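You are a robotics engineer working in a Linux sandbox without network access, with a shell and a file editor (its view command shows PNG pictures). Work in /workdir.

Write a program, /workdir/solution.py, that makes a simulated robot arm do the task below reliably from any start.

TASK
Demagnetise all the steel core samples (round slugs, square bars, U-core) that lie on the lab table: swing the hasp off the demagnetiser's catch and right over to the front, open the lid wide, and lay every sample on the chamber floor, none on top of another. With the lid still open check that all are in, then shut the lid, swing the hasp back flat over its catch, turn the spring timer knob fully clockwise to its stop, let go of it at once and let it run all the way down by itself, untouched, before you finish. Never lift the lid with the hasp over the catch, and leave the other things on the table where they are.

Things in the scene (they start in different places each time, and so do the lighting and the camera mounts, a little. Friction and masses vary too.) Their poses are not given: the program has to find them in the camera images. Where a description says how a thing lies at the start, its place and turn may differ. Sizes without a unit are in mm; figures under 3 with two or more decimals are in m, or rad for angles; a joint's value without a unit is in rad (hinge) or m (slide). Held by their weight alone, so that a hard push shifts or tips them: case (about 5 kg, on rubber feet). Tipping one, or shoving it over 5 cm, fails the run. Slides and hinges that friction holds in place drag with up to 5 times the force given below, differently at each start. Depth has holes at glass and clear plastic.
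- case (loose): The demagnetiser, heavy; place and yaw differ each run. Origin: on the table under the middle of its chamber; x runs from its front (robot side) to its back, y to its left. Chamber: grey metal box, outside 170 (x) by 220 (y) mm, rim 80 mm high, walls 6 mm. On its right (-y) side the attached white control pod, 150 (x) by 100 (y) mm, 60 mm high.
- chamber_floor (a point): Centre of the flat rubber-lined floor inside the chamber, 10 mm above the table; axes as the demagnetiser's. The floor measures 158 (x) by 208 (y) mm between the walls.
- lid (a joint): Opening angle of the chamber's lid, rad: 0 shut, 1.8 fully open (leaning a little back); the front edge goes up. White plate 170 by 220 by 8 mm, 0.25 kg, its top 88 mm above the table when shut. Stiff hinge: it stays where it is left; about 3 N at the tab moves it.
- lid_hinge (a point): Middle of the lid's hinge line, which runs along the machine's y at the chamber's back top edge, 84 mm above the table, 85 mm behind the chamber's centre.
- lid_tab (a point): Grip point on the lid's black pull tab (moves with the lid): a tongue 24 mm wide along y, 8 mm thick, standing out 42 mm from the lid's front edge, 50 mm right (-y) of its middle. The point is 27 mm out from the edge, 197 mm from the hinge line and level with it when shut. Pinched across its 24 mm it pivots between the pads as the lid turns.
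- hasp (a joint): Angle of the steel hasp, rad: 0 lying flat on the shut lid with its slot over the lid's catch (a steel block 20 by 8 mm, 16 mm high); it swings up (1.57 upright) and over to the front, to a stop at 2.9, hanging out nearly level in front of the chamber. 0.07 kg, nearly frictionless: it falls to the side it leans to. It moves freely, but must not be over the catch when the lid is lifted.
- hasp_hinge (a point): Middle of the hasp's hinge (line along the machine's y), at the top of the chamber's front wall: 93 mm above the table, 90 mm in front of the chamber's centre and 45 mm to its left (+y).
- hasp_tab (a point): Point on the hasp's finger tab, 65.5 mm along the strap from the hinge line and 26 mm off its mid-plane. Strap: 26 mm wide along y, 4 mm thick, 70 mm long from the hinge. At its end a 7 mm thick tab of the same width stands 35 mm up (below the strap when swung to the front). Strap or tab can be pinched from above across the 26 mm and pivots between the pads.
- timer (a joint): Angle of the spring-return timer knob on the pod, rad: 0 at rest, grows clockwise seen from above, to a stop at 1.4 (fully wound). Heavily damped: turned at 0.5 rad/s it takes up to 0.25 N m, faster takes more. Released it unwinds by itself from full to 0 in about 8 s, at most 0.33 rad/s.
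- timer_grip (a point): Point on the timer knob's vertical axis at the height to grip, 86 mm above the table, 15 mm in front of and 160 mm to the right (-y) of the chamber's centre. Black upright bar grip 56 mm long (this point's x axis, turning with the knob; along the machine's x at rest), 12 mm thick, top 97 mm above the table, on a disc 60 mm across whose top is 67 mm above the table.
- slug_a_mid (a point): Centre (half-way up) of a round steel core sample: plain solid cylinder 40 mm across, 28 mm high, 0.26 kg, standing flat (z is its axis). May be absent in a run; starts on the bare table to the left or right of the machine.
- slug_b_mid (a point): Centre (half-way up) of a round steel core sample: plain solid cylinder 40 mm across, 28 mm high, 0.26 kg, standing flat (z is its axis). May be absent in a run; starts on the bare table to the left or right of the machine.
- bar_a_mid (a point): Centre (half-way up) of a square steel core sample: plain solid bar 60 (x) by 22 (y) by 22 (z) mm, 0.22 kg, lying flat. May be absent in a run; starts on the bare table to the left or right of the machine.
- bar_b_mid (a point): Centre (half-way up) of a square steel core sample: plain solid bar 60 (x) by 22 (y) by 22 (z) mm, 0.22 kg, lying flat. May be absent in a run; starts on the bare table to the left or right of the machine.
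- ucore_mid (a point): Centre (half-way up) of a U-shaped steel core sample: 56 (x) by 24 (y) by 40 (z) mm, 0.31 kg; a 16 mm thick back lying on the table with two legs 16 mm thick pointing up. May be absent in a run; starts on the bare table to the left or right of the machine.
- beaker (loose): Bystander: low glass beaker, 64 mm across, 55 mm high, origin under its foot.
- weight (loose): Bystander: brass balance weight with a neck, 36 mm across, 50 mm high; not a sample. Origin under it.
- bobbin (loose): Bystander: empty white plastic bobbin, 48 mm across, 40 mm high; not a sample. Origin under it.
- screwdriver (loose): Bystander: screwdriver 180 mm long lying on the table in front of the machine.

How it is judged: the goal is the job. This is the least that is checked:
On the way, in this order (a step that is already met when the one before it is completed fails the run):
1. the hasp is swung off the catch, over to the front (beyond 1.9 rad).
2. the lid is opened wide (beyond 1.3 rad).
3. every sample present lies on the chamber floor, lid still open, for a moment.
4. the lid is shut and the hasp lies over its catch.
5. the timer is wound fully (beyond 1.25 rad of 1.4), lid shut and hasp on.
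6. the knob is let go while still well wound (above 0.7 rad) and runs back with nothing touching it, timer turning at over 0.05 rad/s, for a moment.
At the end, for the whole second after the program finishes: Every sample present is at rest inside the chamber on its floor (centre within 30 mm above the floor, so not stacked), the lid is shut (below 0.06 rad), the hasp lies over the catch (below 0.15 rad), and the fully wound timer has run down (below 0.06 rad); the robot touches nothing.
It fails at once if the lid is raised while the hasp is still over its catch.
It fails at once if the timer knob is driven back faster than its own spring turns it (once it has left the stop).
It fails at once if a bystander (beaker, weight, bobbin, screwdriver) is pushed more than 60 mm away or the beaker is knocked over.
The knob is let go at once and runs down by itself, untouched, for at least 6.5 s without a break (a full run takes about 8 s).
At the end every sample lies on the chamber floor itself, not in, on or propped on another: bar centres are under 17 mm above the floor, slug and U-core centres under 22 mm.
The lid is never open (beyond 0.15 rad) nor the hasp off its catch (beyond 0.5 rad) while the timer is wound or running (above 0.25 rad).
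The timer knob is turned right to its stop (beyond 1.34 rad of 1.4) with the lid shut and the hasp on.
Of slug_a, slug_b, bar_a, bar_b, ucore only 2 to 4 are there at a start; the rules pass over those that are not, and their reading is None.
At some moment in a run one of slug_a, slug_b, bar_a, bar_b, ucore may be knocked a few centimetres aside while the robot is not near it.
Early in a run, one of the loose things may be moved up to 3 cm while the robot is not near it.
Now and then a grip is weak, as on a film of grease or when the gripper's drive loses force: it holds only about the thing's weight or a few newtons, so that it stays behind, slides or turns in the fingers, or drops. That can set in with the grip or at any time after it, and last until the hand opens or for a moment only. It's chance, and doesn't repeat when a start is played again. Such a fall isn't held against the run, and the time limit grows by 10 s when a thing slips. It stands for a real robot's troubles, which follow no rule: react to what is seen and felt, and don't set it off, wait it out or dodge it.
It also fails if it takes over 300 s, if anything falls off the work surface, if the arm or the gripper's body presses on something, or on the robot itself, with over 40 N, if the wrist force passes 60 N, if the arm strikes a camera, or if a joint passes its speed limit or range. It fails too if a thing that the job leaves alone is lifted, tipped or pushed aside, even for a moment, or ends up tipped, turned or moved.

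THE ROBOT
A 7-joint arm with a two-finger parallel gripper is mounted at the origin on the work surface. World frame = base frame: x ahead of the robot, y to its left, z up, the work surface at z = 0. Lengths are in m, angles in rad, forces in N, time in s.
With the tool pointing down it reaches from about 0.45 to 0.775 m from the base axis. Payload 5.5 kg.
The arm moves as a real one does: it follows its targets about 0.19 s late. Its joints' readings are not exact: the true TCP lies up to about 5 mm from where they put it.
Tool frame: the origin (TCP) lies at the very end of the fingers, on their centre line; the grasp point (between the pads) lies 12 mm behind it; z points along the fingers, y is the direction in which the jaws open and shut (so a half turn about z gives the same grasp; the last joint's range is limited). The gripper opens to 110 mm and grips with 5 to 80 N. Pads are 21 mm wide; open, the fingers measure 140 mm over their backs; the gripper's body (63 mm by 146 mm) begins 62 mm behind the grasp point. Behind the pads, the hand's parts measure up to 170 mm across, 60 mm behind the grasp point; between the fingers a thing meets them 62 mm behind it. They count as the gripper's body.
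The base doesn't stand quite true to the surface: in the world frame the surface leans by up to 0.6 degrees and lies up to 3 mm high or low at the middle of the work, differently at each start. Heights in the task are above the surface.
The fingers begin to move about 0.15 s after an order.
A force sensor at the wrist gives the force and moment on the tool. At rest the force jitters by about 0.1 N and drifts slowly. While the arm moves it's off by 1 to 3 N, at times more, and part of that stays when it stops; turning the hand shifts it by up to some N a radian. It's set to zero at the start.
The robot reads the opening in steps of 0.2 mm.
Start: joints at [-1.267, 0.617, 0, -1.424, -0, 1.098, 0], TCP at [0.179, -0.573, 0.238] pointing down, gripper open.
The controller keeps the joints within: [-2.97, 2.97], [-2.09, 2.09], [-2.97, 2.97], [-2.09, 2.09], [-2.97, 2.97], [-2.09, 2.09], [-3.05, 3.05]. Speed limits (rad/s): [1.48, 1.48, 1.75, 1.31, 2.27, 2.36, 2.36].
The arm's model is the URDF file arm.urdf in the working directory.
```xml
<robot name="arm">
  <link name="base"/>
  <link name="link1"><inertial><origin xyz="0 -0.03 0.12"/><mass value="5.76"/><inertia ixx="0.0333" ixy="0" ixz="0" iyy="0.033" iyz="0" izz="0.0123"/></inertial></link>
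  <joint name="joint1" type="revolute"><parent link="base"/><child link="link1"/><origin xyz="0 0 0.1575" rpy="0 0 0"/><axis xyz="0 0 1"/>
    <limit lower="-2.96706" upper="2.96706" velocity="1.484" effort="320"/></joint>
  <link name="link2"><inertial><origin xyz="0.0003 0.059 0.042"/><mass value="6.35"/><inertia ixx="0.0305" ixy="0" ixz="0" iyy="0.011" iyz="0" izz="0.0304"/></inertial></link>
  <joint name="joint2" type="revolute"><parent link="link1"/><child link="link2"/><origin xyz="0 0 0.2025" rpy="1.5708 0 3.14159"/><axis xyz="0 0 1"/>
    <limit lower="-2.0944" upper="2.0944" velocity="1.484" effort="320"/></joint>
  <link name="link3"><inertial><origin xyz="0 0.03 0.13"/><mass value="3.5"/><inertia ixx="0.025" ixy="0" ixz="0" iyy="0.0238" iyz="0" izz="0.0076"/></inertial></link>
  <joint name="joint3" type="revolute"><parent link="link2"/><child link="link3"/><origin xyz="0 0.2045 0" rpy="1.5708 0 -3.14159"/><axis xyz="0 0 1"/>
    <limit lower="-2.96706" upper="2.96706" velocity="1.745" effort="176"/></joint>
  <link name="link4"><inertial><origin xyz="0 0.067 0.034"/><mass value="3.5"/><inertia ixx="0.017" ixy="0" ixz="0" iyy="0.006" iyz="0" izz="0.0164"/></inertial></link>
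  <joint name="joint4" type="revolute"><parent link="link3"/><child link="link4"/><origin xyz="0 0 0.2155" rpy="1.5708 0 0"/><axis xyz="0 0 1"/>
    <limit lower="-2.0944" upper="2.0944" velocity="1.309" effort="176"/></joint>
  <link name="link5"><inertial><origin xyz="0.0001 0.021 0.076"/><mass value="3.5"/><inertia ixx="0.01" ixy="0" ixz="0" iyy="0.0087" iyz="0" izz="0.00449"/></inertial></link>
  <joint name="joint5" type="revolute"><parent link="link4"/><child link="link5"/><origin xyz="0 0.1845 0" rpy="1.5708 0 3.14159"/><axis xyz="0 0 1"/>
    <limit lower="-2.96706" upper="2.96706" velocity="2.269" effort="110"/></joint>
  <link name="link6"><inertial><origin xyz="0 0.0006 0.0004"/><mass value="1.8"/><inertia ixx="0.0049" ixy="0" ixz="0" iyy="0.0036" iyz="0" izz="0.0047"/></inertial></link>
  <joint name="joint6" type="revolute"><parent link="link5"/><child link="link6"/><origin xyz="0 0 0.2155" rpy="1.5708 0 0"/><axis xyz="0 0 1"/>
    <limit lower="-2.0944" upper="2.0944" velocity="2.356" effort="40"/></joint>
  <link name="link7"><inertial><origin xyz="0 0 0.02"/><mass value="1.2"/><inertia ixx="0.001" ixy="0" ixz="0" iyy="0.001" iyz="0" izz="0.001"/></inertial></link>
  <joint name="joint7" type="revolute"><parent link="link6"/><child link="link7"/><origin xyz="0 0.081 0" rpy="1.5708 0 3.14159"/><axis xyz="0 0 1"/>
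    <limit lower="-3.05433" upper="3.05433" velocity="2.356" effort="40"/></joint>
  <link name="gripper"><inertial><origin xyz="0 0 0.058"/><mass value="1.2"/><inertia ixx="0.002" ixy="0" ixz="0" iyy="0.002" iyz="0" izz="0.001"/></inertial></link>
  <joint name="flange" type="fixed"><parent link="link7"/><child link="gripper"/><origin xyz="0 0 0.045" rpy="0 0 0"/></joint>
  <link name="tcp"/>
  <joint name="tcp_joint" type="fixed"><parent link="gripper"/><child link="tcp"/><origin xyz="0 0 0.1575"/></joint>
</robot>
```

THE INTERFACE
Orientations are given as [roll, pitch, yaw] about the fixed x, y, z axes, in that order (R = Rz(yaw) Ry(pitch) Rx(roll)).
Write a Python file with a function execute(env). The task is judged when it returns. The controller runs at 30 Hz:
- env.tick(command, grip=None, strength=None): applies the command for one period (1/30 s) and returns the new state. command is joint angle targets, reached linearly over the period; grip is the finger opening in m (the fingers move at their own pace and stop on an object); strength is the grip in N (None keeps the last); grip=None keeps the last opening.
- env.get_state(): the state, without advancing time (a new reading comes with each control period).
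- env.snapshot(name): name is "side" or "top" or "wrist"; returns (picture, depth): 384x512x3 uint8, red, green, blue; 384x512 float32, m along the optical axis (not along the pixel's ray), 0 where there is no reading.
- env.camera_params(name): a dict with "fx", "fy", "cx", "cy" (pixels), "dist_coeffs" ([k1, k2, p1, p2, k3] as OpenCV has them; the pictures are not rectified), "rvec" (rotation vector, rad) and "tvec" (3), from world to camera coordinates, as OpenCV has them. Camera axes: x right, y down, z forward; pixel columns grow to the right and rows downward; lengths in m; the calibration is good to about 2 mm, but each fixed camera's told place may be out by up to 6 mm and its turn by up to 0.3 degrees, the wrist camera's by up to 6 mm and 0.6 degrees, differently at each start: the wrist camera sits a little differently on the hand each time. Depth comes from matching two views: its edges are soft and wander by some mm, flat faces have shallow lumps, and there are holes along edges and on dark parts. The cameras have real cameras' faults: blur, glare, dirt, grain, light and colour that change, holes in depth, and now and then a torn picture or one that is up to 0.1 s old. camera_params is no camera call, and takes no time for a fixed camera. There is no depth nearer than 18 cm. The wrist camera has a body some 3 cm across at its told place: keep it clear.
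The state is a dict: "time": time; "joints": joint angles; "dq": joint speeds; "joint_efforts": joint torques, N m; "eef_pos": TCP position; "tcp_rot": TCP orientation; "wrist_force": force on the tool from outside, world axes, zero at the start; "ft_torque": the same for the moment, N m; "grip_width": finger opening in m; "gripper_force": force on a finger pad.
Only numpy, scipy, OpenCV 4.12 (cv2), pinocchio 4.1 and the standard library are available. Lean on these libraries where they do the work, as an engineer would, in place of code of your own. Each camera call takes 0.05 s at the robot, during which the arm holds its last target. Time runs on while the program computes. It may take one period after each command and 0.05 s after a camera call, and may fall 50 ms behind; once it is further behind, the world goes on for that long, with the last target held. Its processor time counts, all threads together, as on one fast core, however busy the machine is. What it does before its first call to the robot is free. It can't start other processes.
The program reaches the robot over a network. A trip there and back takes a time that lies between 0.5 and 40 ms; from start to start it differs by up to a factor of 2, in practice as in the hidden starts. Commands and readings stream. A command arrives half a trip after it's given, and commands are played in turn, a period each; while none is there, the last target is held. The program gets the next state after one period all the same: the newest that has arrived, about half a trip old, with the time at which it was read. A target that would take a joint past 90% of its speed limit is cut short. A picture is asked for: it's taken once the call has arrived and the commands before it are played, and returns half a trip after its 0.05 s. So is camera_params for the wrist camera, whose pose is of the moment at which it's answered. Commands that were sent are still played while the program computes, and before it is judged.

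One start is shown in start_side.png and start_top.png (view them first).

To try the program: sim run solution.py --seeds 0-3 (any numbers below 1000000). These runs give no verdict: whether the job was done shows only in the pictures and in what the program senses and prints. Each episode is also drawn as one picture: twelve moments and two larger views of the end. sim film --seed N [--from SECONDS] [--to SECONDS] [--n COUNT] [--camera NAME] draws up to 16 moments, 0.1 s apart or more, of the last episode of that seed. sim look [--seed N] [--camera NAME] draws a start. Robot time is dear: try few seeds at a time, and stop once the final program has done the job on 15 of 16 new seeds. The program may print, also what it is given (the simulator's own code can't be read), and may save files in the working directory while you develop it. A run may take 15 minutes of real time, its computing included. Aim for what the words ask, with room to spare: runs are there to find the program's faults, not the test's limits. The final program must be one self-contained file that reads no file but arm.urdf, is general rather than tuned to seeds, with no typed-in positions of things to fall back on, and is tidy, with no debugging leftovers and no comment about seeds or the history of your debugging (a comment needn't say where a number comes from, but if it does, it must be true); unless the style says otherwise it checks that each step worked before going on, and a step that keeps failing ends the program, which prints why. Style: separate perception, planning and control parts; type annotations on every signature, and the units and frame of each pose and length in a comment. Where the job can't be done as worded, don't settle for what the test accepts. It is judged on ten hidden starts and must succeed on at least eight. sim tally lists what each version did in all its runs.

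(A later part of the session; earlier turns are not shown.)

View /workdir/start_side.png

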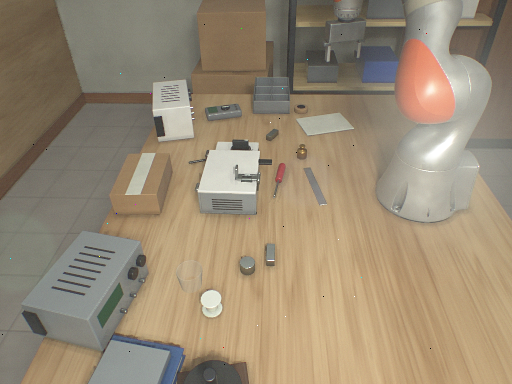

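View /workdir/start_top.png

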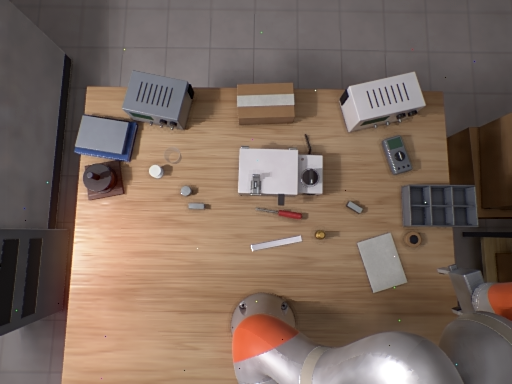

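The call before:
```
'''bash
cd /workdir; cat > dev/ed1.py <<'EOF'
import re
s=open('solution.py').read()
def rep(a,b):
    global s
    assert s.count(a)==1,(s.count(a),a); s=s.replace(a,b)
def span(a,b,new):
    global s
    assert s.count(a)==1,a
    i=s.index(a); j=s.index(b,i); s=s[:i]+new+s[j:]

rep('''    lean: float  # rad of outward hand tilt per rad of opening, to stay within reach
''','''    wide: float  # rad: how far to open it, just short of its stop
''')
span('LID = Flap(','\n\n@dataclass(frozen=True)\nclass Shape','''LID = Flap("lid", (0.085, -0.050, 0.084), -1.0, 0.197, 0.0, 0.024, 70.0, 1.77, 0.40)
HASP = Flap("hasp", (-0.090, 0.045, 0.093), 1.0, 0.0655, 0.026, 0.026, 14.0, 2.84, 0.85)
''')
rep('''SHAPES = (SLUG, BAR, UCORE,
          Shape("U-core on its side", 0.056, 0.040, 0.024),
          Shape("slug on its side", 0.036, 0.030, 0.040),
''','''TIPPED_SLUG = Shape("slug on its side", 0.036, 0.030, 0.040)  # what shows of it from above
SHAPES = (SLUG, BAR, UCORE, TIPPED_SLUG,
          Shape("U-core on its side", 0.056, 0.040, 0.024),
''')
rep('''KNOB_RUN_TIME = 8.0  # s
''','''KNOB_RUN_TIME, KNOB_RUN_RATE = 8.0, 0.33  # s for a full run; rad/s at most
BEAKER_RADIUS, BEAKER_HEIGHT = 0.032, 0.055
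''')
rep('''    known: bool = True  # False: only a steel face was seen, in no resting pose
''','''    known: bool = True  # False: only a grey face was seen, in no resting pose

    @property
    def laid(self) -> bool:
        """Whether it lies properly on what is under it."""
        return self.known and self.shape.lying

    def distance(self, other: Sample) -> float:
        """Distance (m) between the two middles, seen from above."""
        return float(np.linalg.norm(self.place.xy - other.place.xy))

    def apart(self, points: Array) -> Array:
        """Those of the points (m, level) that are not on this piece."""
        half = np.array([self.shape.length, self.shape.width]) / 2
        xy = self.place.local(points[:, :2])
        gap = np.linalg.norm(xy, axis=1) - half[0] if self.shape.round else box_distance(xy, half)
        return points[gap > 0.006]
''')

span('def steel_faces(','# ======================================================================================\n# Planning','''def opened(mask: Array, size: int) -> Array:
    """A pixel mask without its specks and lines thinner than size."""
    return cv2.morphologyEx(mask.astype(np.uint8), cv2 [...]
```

```text
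11 t=44.2 ['piece lying askew']  0.06 0.14
12 t=45.8 ['piece lying askew', 'bar']  0.03 0.11
      [0.5852 0.4675] 46.7 43.3 h 40.3 iqr 1.1
      [0.5667 0.3821] 57.2 19.8 h 22.2 iqr 1.4
13 t=47.4 ['bar'] [0.7011 0.3441 0.055 ] 0.03 0.12
      [0.6136 0.303 ] 56.6 22.2 h 22.2 iqr 1.0
14 t=49.0 []  0.03 0.11
15 t=50.5 ['U-core', 'piece lying askew']  0.03 0.10
      [ 0.4573 -0.2653] 55.7 26.4 h 40.2 iqr 1.4
16 t=52.0 ['U-core', 'slug']  0.03 0.10
      [ 0.4562 -0.2649] 55.2 24.1 h 40.0 iqr 1.4
      [ 0.4893 -0.4288] 37.5 35.5 h 28.3 iqr 1.0
17 t=53.6 ['piece lying askew']  0.03 0.11
      [ 0.4626 -0.6395] 17.8 17.6 h 51.1 iqr 2.0
      [ 0.3337 -0.5833] 57.4 57.2 h 20.5 iqr 0.9
18 t=57.6 ['bar', 'bar']  0.03 0.13
      [0.6117 0.3034] 61.8 25.9 h 22.3 iqr 0.7
      [0.5654 0.3809] 64.7 25.2 h 22.2 iqr 0.9
19 t=60.5 [] [0.6954 0.3351 0.055 ] 0.03 0.12
      [0.5842 0.4662] 46.9 45.9 h 40.3 iqr 0.5
20 t=61.8 ['bar', 'bar'] [0.6962 0.3367 0.055 ] 0.03 0.12
      [0.5839 0.4657] 46.2 46.1 h 40.3 iqr 0.5
      [0.567  0.3807] 60.6 23.0 h 22.1 iqr 0.6
      [0.6113 0.3035] 62.4 24.9 h 22.3 iqr 0.7
21 t=75.3 ['bar', 'bar']  0.02 0.13
      [0.6116 0.3028] 61.5 25.6 h 22.3 iqr 0.8
      [0.5249 0.0991] 58.5 22.7 h 32.3 iqr 0.8
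22 t=77.4 ['bar']  0.03 0.12
      [0.5839 0.4654] 45.6 44.2 h 40.3 iqr 0.5
      [0.612  0.3038] 61.2 23.8 h 22.2 iqr 0.6
0 0 [('B', -38, -47, 0, 12), ('B', -38, 47, 0, 12), ('S', -14, 4, -60, 10), 'FAIL']
0 0 [('B', -38, -47, 0, 12), ('B', -38, 47, 0, 12), ('S', -14, 4, -60, 10), 'FAIL']
0 0 [('B', -38, -47, 0, 12), ('B', -38, 47, 0, 12), ('U', 2, 4, 160, 10), 'FAIL']
0 0 [('B', -38, -47, 0, 12), ('S', -42, 39, 0, 10), ('B', 6, -4, -160, 10), ('S', -2, 79, 90, 6)]
0 0 [('B', -38, -47, 0, 12), ('S', -42, 39, 0, 10), ('B', 6, -4, -160, 10), 'FAIL']
0 0 [('B', -38, -47, 0, 12), ('S', -42, 39, 0, 10), ('S', 6, 20, 160, 10), 'FAIL']
0 0 [('B', -38, -47, 0, 12), ('S', -42, 39, 0, 10), ('S', 6, 20, 160, 10), 'FAIL']
0 0 [('B', -38, -47, 0, 12), ('S', -42, 39, 0, 10), ('U', 6, -4, -160, 10), 'FAIL']
0 0 [('B', -38, -47, 0, 12), ('S', -42, 39, 0, 10), ('U', 6, -4, -160, 10), ('S', -2, 79, 90, 6)]
0 0 [('B', -38, -47, 0, 12), ('U', -42, 47, 0, 10), ('B', 2, 4, 160, 10), 'FAIL']
0 0 [('B', -38, -47, 0, 12), ('U', -42, 47, 0, 10), ('S', -14, 4, -60, 10), 'FAIL']
0 0 [('B', -38, -47, 0, 12), ('U', -42, 47, 0, 10), ('S', -14, 4, -60, 10), 'FAIL']
0 0 [('S', -42, -39, 0, 10), ('B', -38, 47, 0, 12), ('B', 6, 4, 160, 10), ('S', -10, -79, 90, 6)]
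0 0 [('S', -42, -39, 0, 10), ('B', -38, 47, 0, 12), ('B', 6, 4, 160, 10), 'FAIL']
0 0 [('S', -42, -39, 0, 10), ('B', -38, 47, 0, 12), ('S', 6, -20, -160, 10), 'FAIL']
0 0 [('S', -42, -39, 0, 10), ('B', -38, 47, 0, 12), ('S', 6, -20, -160, 10), 'FAIL']
0 0 [('S', -42, -39, 0, 10), ('B', -38, 47, 0, 12), ('U', 6, 4, 160, 10), 'FAIL']
0 0 [('S', -42, -39, 0, 10), ('B', -38, 47, 0, 12), ('U', 6, 4, 160, 10), ('S', -10, -79, 90, 6)]
0 0 [('S', -42, -39, 0, 10), ('S', -42, 39, 0, 10), ('B', -2, 0, 90, 8), 'FAIL']
0 0 [('S', -42, -39, 0, 10), ('S', -42, 39, 0, 10), ('B', -2, 0, 90, 8), 'FAIL']
0 0 [('S', -42, -39, 0, 10), ('S', -42, 39, 0, 10), ('U', -2, 0, 90, 8), 'FAIL']
0 0 [('S', -42, -39, 0, 10), ('U', -42, 47, 0, 10), ('B', 6, 4, 160, 10), 'FAIL']
0 0 [('S', -42, -39, 0, 10), ('U', -42, 47, 0, 10), ('B', 6, 4, 160, 10), ('S', -10, -79, 90, 6)]
0 0 [('S', -42, -39, 0, 10), ('U', -42, 47, 0, 10), ('S', 6, -20, -160, 10), 'FAIL']
0 0 [('U', -42, -47, 0, 10), ('B', -38, 47, 0, 12), ('B', 2, -4, -160, 10), 'FAIL']
0 0 [('U', -42, -47, 0, 10), ('B', -38, 47, 0, 12), ('S', -14, 4, -60, 10), 'FAIL']
0 0 [('U', -42, -47, 0, 10), ('B', -38, 47, 0, 12), ('S', -14, 4, -60, 10), 'FAIL']
0 0 [('U', -42, -47, 0, 10), ('S', -42, 39, 0, 10), ('B', 6, -4, -160, 10), 'FAIL']
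0 0 [('U', -42, -47, 0, 10), ('S', -42, 39, 0, 10), ('B', 6, -4, -160, 10), ('S', -2, 79, 90, 6)]
0 0 [('U', -42, -47, 0, 10), ('S', -42, 39, 0, 10), ('S', 6, 20, 160, 10), 'FAIL']
0 1 [('B', -42, -28, 0, 10), ('B', -38, 47, 0, 12), ('S', 2, -36, 160, 12), ('S', -14, -79, 90, 6)]
0 1 [('B', -42, -28, 0, 10), ('B', -38, 47, 0, 12), ('S', 2, -36, 160, 12), 'FAIL']
0 1 [('B', -42, -28, 0, 10), ('B', -38, 47, 0, 12), ('U', 6, -47, 160, 6), ('S', 10, 16, 160, 6)]
0 1 [('B', -42, -28, 0, 10), ('S', -18, 39, 30, 10), ('B', 10, -47, 160, 6), ('S', -22, -79, 90, 4)]
0 1 [('B', -42, -28, 0, 10), ('S', -18, 39, 30, 10), ('B', 10, -47, 160, 6), 'FAIL']
0 1 [('B', -42, -28, 0, 10), ('S', -18, 39, 30, 10), ('S', 2, -36, 160, 12), 'FAIL']
0 1 [('B', -42, -28, 0, 10), ('S', -18, 39, 30, 10), ('S', 2, -36, 160, 12), 'FAIL']
0 1 [('B', -42, -28, 0, 10), ('S', -18, 39, 30, 10), ('U', 6, -47, 160, 6), 'FAIL']
0 1 [('B', -42, -28, 0, 10), ('S', -18, 39, 30, 10), ('U', 6, -47, 160, 6), 'FAIL']
0 1 [('B', -42, -28, 0, 10), ('U', -42, 47, 0, 10), ('B', 10, -47, 160, 6), ('S', -22, -79, 90, 4)]
0 1 [('B', -42, -28, 0, 10), ('U', -42, 47, 0, 10), ('S', 2, -36, 160, 12), ('B', 2, 20, 90, 4)]
0 1 [('B', -42, -28, 0, 10), ('U', -42, 47, 0, 10), ('S', 2, -36, 160, 12), ('S', -14, -79, 90, 6)]
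0 1 [('S', -42, -39, 0, 10), ('B', -14, 28, 30, 12), 'FAIL']
0 1 [('S', -42, -39, 0, 10), ('B', -14, 28, 30, 12), 'FAIL']
0 1 [('S', -42, -39, 0, 10), ('B', -14, 28, 30, 12), ('S', -10, -79, 90, 6), 'FAIL']
0 1 [('S', -42, -39, 0, 10), ('B', -14, 28, 30, 12), ('S', -10, -79, 90, 6), 'FAIL']
0 1 [('S', -42, -39, 0, 10), ('B', -14, 28, 30, 12), 'FAIL']
0 1 [('S', -42, -39, 0, 10), ('B', -14, 28, 30, 12), 'FAIL']
0 1 [('U', -42, -47, 0, 10), ('B', -42, 28, 0, 10), ('B', 10, 47, 160, 6), ('S', 6, -12, -160, 8)]
0 1 [('U', -42, -47, 0, 10), ('B', -42, 28, 0, 10), ('S', 2, 36, -160, 12), ('B', 2, -20, 90, 2)]
0 1 [('U', -42, -47, 0, 10), ('B', -42, 28, 0, 10), ('S', 2, 36, -160, 12), 'FAIL']
-0.2 0 [('B', -38, -47, 0, 10), ('B', -38, 47, 0, 10), ('S', -14, 4, -60, 10), 'FAIL']
-0.2 0 [('B', -38, -47, 0, 10), ('B', -38, 47, 0, 10), ('S', -14, 4, -60, 10), 'FAIL']
-0.2 0 [('B', -38, -47, 0, 10), ('B', -38, 47, 0, 10), ('U', 2, 4, 160, 9), 'FAIL']
-0.2 0 [('B', -38, -47, 0, 10), ('S', -42, 36, 0, 10), ('B', 6, 4, -170, 9), ('S', -2, 75, 90, 6)]
-0.2 0 [('B', -38, -47, 0, 10), ('S', -42, 36, 0, 10), ('B', 6, 4, -170, 9), ('U', -6, 71, 90, 4)]
-0.2 0 [('B', -38, -47, 0, 10), ('S', -42, 36, 0, 10), ('S', 6, 20, -180, 10), 'FAIL']
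-0.2 0 [('B', -38, -47, 0, 10), ('S', -42, 36, 0, 10), ('S', 6, 20, -180, 10), 'FAIL']
-0.2 0 [('B', -38, -47, 0, 10), ('S', -42, 36, 0, 10), ('U', 6, 4, -170, 8), 'FAIL']
-0.2 0 [('B', -38, -47, 0, 10), ('S', -42, 36, 0, 10), ('U', 6, 4, -170, 8), ('S', -2, 75, 90, 6)]
-0.2 0 [('B', -38, -47, 0, 10), ('U', -38, 43, 0, 12), ('B', 6, 4, 170, 8), ('S', -2, 79, 90, 4)]
-0.2 0 [('B', -38, -47, 0, 10), ('U', -38, 43, 0, 12), ('S', -6, -8, 90, 6), 'FAIL']
-0.2 0 [('B', -38, -47, 0, 10), ('U', -38, 43, 0, 12), ('S', -6, -8, 90, 6), ('S', -2, 79, 90, 4)]
-0.2 0 [('S', -42, -39, 0, 10), ('B', -38, 47, 0, 10), ('B', 6, 4, 160, 10), ('S', -14, -79, 90, 6)]
-0.2 0 [('S', -42, -39, 0, 10), ('B', -38, 47, 0, 10), ('B', 6, 4, 160, 10), 'FAIL']
-0.2 0 [('S', -42, -39, 0, 10), ('B', -38, 47, 0, 10), ('S', 6, -20, -180, 10), 'FAIL']
-0.2 0 [('S', -42, -39, 0, 10), ('B', -38, 47, 0, 10), ('S', 6, -20, -180, 10), 'FAIL']
-0.2 0 [('S', -42, -39, 0, 10), ('B', -38, 47, 0, 10), ('U', 6, 4, 160, 10), 'FAIL']
-0.2 0 [('S', -42, -39, 0, 10), ('B', -38, 47, 0, 10), ('U', 6, 4, 160, 10), ('S', -14, -79, 90, 6)]
-0.2 0 [('S', -42, -39, 0, 10), ('S', -42, 36, 0, 10), ('B', 6, -4, 170, 10), 'FAIL']
-0.2 0 [('S', -42, -39, 0, 10), ('S', -42, 36, 0, 10), ('B', 6, -4, 170, 10), ('U', -6, 71, 90, 4)]
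-0.2 0 [('S', -42, -39, 0, 10), ('S', -42, 36, 0, 10), ('U', 6, -4, 170, 10), 'FAIL']
-0.2 0 [('S', -42, -39, 0, 10), ('U', -38, 43, 0, 12), ('B', 6, -4, 170, 9), 'FAIL']
-0.2 0 [('S', -42, -39, 0, 10), ('U', -38, 43, 0, 12), ('B', 6, -4, 170, 9), ('S', -14, -79, 90, 6)]
-0.2 0 [('S', -42, -39, 0, 10), ('U', -38, 43, 0, 12), ('S', 6, -20, -180, 10), 'FAIL']
-0.2 0 [('U', -38, -43, 0, 12), ('B', -38, 47, 0, 10), ('B', 6, -4, -170, 8), ('S', -2, -79, 90, 4)]
-0.2 0 [('U', -38, -43, 0, 12), ('B', -38, 47, 0, 10), ('S', -2, 8, 90, 6), 'FAIL']
-0.2 0 [('U', -38, -43, 0, 12), ('B', -38, 47, 0, 10), ('S', -2, 8, 90, 6), ('S', -2, -79, 90, 4)]
-0.2 0 [('U', -38, -43, 0, 12), ('S', -42, 36, 0, 10), ('B', 6, 4, -170, 9), 'FAIL']
-0.2 0 [('U', -38, -43, 0, 12), ('S', -42, 36, 0, 10), ('B', 6, 4, -170, 9), ('S', -2, 75, 90, 6)]
-0.2 0 [('U', -38, -43, 0, 12), ('S', -42, 36, 0, 10), ('S', 6, 20, -180, 10), 'FAIL']
-0.2 1 [('B', -42, 28, 0, 10), ('B', -38, -47, 0, 10), ('S', 2, 39, -180, 10), 'FAIL']
-0.2 1 [('B', -42, 28, 0, 10), ('B', -38, -47, 0, 10), ('S', 2, 39, -180, 10), 'FAIL']
-0.2 1 [('B', -42, 28, 0, 10), ('B', -38, -47, 0, 10), ('U', 6, 16, -180, 8), ('S', -2, 75, 90, 6)]
-0.2 1 [('B', -42, 28, 0, 10), ('S', -14, -75, 90, 10), ('B', 10, 51, -180, 6), ('S', -6, -24, 90, 8)]
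-0.2 1 [('B', -42, 28, 0, 10), ('S', -14, -75, 90, 10), ('B', 10, 51, -180, 6), ('U', 6, -16, 160, 10)]
-0.2 1 [('B', -42, 28, 0, 10), ('S', -14, -75, 90, 10), ('S', 2, 39, -180, 10), ('B', -14, -20, 0, 4)]
-0.2 1 [('B', -42, 28, 0, 10), ('S', -14, -75, 90, 10), ('S', 2, 39, -180, 10), ('U', 10, -20, -180, 6)]
-0.2 1 [('B', -42, 28, 0, 10), ('S', -14, -75, 90, 10), ('U', 6, -16, 160, 10), ('B', 10, 51, -180, 6)]
-0.2 1 [('B', -42, 28, 0, 10), ('S', -14, -75, 90, 10), ('U', 6, -16, 160, 10), ('S', -2, 75, 90, 6)]
-0.2 1 [('B', -42, 28, 0, 10), ('U', -34, -47, 0, 10), ('B', 10, 51, -180, 6), ('S', 6, -8, -170, 6)]
-0.2 1 [('B', -42, 28, 0, 10), ('U', -34, -47, 0, 10), ('S', 2, 39, -180, 10), 'FAIL']
-0.2 1 [('B', -42, 28, 0, 10), ('U', -34, -47, 0, 10), ('S', 2, 39, -180, 10), 'FAIL']
-0.2 1 [('S', -42, -39, 0, 10), ('B', -14, 28, 30, 11), 'FAIL']
-0.2 1 [('S', -42, -39, 0, 10), ('B', -14, 28, 30, 11), 'FAIL']
-0.2 1 [('S', -42, -39, 0, 10), ('B', -14, 28, 30, 11), ('S', -14, -79, 90, 6), 'FAIL']
-0.2 1 [('S', -42, -39, 0, 10), ('B', -14, 28, 30, 11), ('S', -14, -79, 90, 6), 'FAIL']
-0.2 1 [('S', -42, -39, 0, 10), ('B', -14, 28, 30, 11), 'FAIL']
-0.2 1 [('S', -42, -39, 0, 10), ('B', -14, 28, 30, 11), 'FAIL']
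-0.2 1 [('S', -42, -39, 0, 10), ('S', -42, 36, 0, 10), ('B', 2, -28, -180, 11), 'FAIL']
-0.2 1 [('S', -42, -39, 0, 10), ('S', -42, 36, 0, 10), ('B', 2, -28, -180, 11), ('U', -6, 71, 90, 4)]
-0.2 1 [('U', -38, -43, 0, 12), ('B', -22, 28, -30, 10), 'FAIL']
-0.2 1 [('U', -38, -43, 0, 12), ('B', -22, 28, -30, 10), ('S', -2, -79, 90, 4), 'FAIL']
-0.2 1 [('U', -38, -43, 0, 12), ('B', -22, 28, -30, 10), ('S', -2, -79, 90, 4), ('S', 2, 79, 90, 4)]
0.2 0 [('B', -38, -47, 0, 10), ('B', -38, 47, 0, 10), ('S', -14, 4, -60, 10), 'FAIL']
0.2 0 [('B', -38, -47, 0, 10), ('B', -38, 47, 0, 10), ('S', -14, 4, -60, 10), 'FAIL']
0.2 0 [('B', -38, -47, 0, 10), ('B', -38, 47, 0, 10), ('U', 2, -4, -160, 9), 'FAIL']
0.2 0 [('B', -38, -47, 0, 10), ('S', -42, 40, 0, 10), ('B', 6, -4, -160, 10), ('S', -6, 79, 90, 4)]
0.2 0 [('B', -38, -47, 0, 10), ('S', -42, 40, 0, 10), ('B', 6, -4, -160, 10), 'FAIL']
0.2 0 [('B', -38, -47, 0, 10), ('S', -42, 40, 0, 10), ('S', 6, 20, -180, 10), 'FAIL']
0.2 0 [('B', -38, -47, 0, 10), ('S', -42, 40, 0, 10), ('S', 6, 20, -180, 10), 'FAIL']
0.2 0 [('B', -38, -47, 0, 10), ('S', -42, 40, 0, 10), ('U', 6, -4, -160, 10), 'FAIL']
0.2 0 [('B', -38, -47, 0, 10), ('S', -42, 40, 0, 10), ('U', 6, -4, -160, 10), ('S', -6, 79, 90, 4)]
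0.2 0 [('B', -38, -47, 0, 10), ('U', -38, 43, 0, 12), ('B', 10, 4, -180, 6), ('S', -2, 79, 90, 4)]
0.2 0 [('B', -38, -47, 0, 10), ('U', -38, 43, 0, 12), ('S', -2, -8, 90, 6), 'FAIL']
0.2 0 [('B', -38, -47, 0, 10), ('U', -38, 43, 0, 12), ('S', -2, -8, 90, 6), ('S', -2, 79, 90, 4)]
0.2 0 [('S', -42, 40, 0, 10), ('B', -38, -47, 0, 10), ('B', 6, -4, -160, 10), ('S', -6, 79, 90, 4)]
0.2 0 [('S', -42, 40, 0, 10), ('B', -38, -47, 0, 10), ('B', 6, -4, -160, 10), 'FAIL']
0.2 0 [('S', -42, 40, 0, 10), ('B', -38, -47, 0, 10), ('S', 6, 20, -180, 10), 'FAIL']
0.2 0 [('S', -42, 40, 0, 10), ('B', -38, -47, 0, 10), ('S', 6, 20, -180, 10), 'FAIL']
0.2 0 [('S', -42, 40, 0, 10), ('B', -38, -47, 0, 10), ('U', 6, -4, -160, 10), 'FAIL']
0.2 0 [('S', -42, 40, 0, 10), ('B', -38, -47, 0, 10), ('U', 6, -4, -160, 10), ('S', -6, 79, 90, 4)]
0.2 0 [('S', -42, 40, 0, 10), ('S', -42, -36, 0, 10), ('B', 6, 4, -170, 10), 'FAIL']
0.2 0 [('S', -42, 40, 0, 10), ('S', -42, -36, 0, 10), ('B', 6, 4, -170, 10), ('U', -6, -71, 90, 4)]
0.2 0 [('S', -42, 40, 0, 10), ('S', -42, -36, 0, 10), ('U', 6, 4, -170, 10), 'FAIL']
0.2 0 [('S', -42, 40, 0, 10), ('U', -38, -43, 0, 12), ('B', 6, 4, -170, 9), 'FAIL']
0.2 0 [('S', -42, 40, 0, 10), ('U', -38, -43, 0, 12), ('B', 6, 4, -170, 9), ('S', -6, 79, 90, 4)]
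0.2 0 [('S', -42, 40, 0, 10), ('U', -38, -43, 0, 12), ('S', 6, 20, -180, 10), 'FAIL']
0.2 0 [('U', -38, -43, 0, 12), ('B', -38, 47, 0, 10), ('B', 6, -4, -170, 8), ('S', -2, -79, 90, 4)]
0.2 0 [('U', -38, -43, 0, 12), ('B', -38, 47, 0, 10), ('S', -14, 8, -60, 8), 'FAIL']
0.2 0 [('U', -38, -43, 0, 12), ('B', -38, 47, 0, 10), ('S', -14, 8, -60, 8), ('S', -2, -79, 90, 4)]
0.2 0 [('U', -38, -43, 0, 12), ('S', -42, 40, 0, 10), ('B', 6, 4, -170, 9), 'FAIL']
0.2 0 [('U', -38, -43, 0, 12), ('S', -42, 40, 0, 10), ('B', 6, 4, -170, 9), ('S', -6, 79, 90, 4)]
0.2 0 [('U', -38, -43, 0, 12), ('S', -42, 40, 0, 10), ('S', 6, 20, -180, 10), 'FAIL']
0.2 1 [('B', -42, 28, 0, 10), ('B', -38, -47, 0, 10), ('S', 2, 40, -180, 10), 'FAIL']
0.2 1 [('B', -42, 28, 0, 10), ('B', -38, -47, 0, 10), ('S', 2, 40, -180, 10), 'FAIL']
0.2 1 [('B', -42, 28, 0, 10), ('B', -38, -47, 0, 10), ('U', 6, 28, -180, 7), ('S', -2, 75, 90, 6)]
0.2 1 [('B', -42, 28, 0, 10), ('S', -14, -71, 90, 10), ('B', 6, -16, -160, 9), ('S', -2, 75, 90, 6)]
0.2 1 [('B', -42, 28, 0, 10), ('S', -14, -71, 90, 10), ('B', 6, -16, -160, 9), ('U', 6, 39, -180, 6)]
0.2 1 [('B', -42, 28, 0, 10), ('S', -14, -71, 90, 10), ('S', 2, 40, -180, 10), ('B', 10, -20, -160, 6)]
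0.2 1 [('B', -42, 28, 0, 10), ('S', -14, -71, 90, 10), ('S', 2, 40, -180, 10), ('U', 10, -20, -160, 6)]
0.2 1 [('B', -42, 28, 0, 10), ('S', -14, -71, 90, 10), ('U', 6, -16, -160, 9), ('B', 10, 43, -160, 6)]
0.2 1 [('B', -42, 28, 0, 10), ('S', -14, -71, 90, 10), ('U', 6, -16, -160, 9), ('S', -2, 75, 90, 6)]
0.2 1 [('B', -42, 28, 0, 10), ('U', -22, -47, 0, 10), ('B', 10, 24, -180, 6), ('S', -2, 75, 90, 6)]
0.2 1 [('B', -42, 28, 0, 10), ('U', -22, -47, 0, 10), ('S', 2, 40, -180, 10), 'FAIL']
0.2 1 [('B', -42, 28, 0, 10), ('U', -22, -47, 0, 10), ('S', 2, 40, -180, 10), 'FAIL']
0.2 1 [('S', -42, 40, 0, 10), ('B', -22, -28, -30, 10), 'FAIL']
0.2 1 [('S', -42, 40, 0, 10), ('B', -22, -28, -30, 10), 'FAIL']
0.2 1 [('S', -42, 40, 0, 10), ('B', -22, -28, -30, 10), ('S', -6, -79, 90, 6), 'FAIL']
0.2 1 [('S', -42, 40, 0, 10), ('B', -22, -28, -30, 10), ('S', -6, -79, 90, 6), 'FAIL']
0.2 1 [('S', -42, 40, 0, 10), ('B', -22, -28, -30, 10), 'FAIL']
0.2 1 [('S', -42, 40, 0, 10), ('B', -22, -28, -30, 10), 'FAIL']
0.2 1 [('S', -42, 40, 0, 10), ('S', -42, -36, 0, 10), ('B', 2, -28, -180, 11), 'FAIL']
0.2 1 [('S', -42, 40, 0, 10), ('S', -42, -36, 0, 10), ('B', 2, -28, -180, 11), 'FAIL']
0.2 1 [('U', -38, -43, 0, 12), ('B', -22, 32, -30, 10), ('B', 10, -12, -180, 4), ('S', -2, -79, 90, 4)]
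0.2 1 [('U', -38, -43, 0, 12), ('B', -22, 32, -30, 10), ('S', -2, -79, 90, 4), ('B', 10, -12, -180, 4)]
0.2 1 [('U', -38, -43, 0, 12), ('B', -22, 32, -30, 10), ('S', -2, -79, 90, 4), ('S', 10, -12, -180, 6)]

real	2m36.953s
user	2m25.126s
sys	0m12.354s
```

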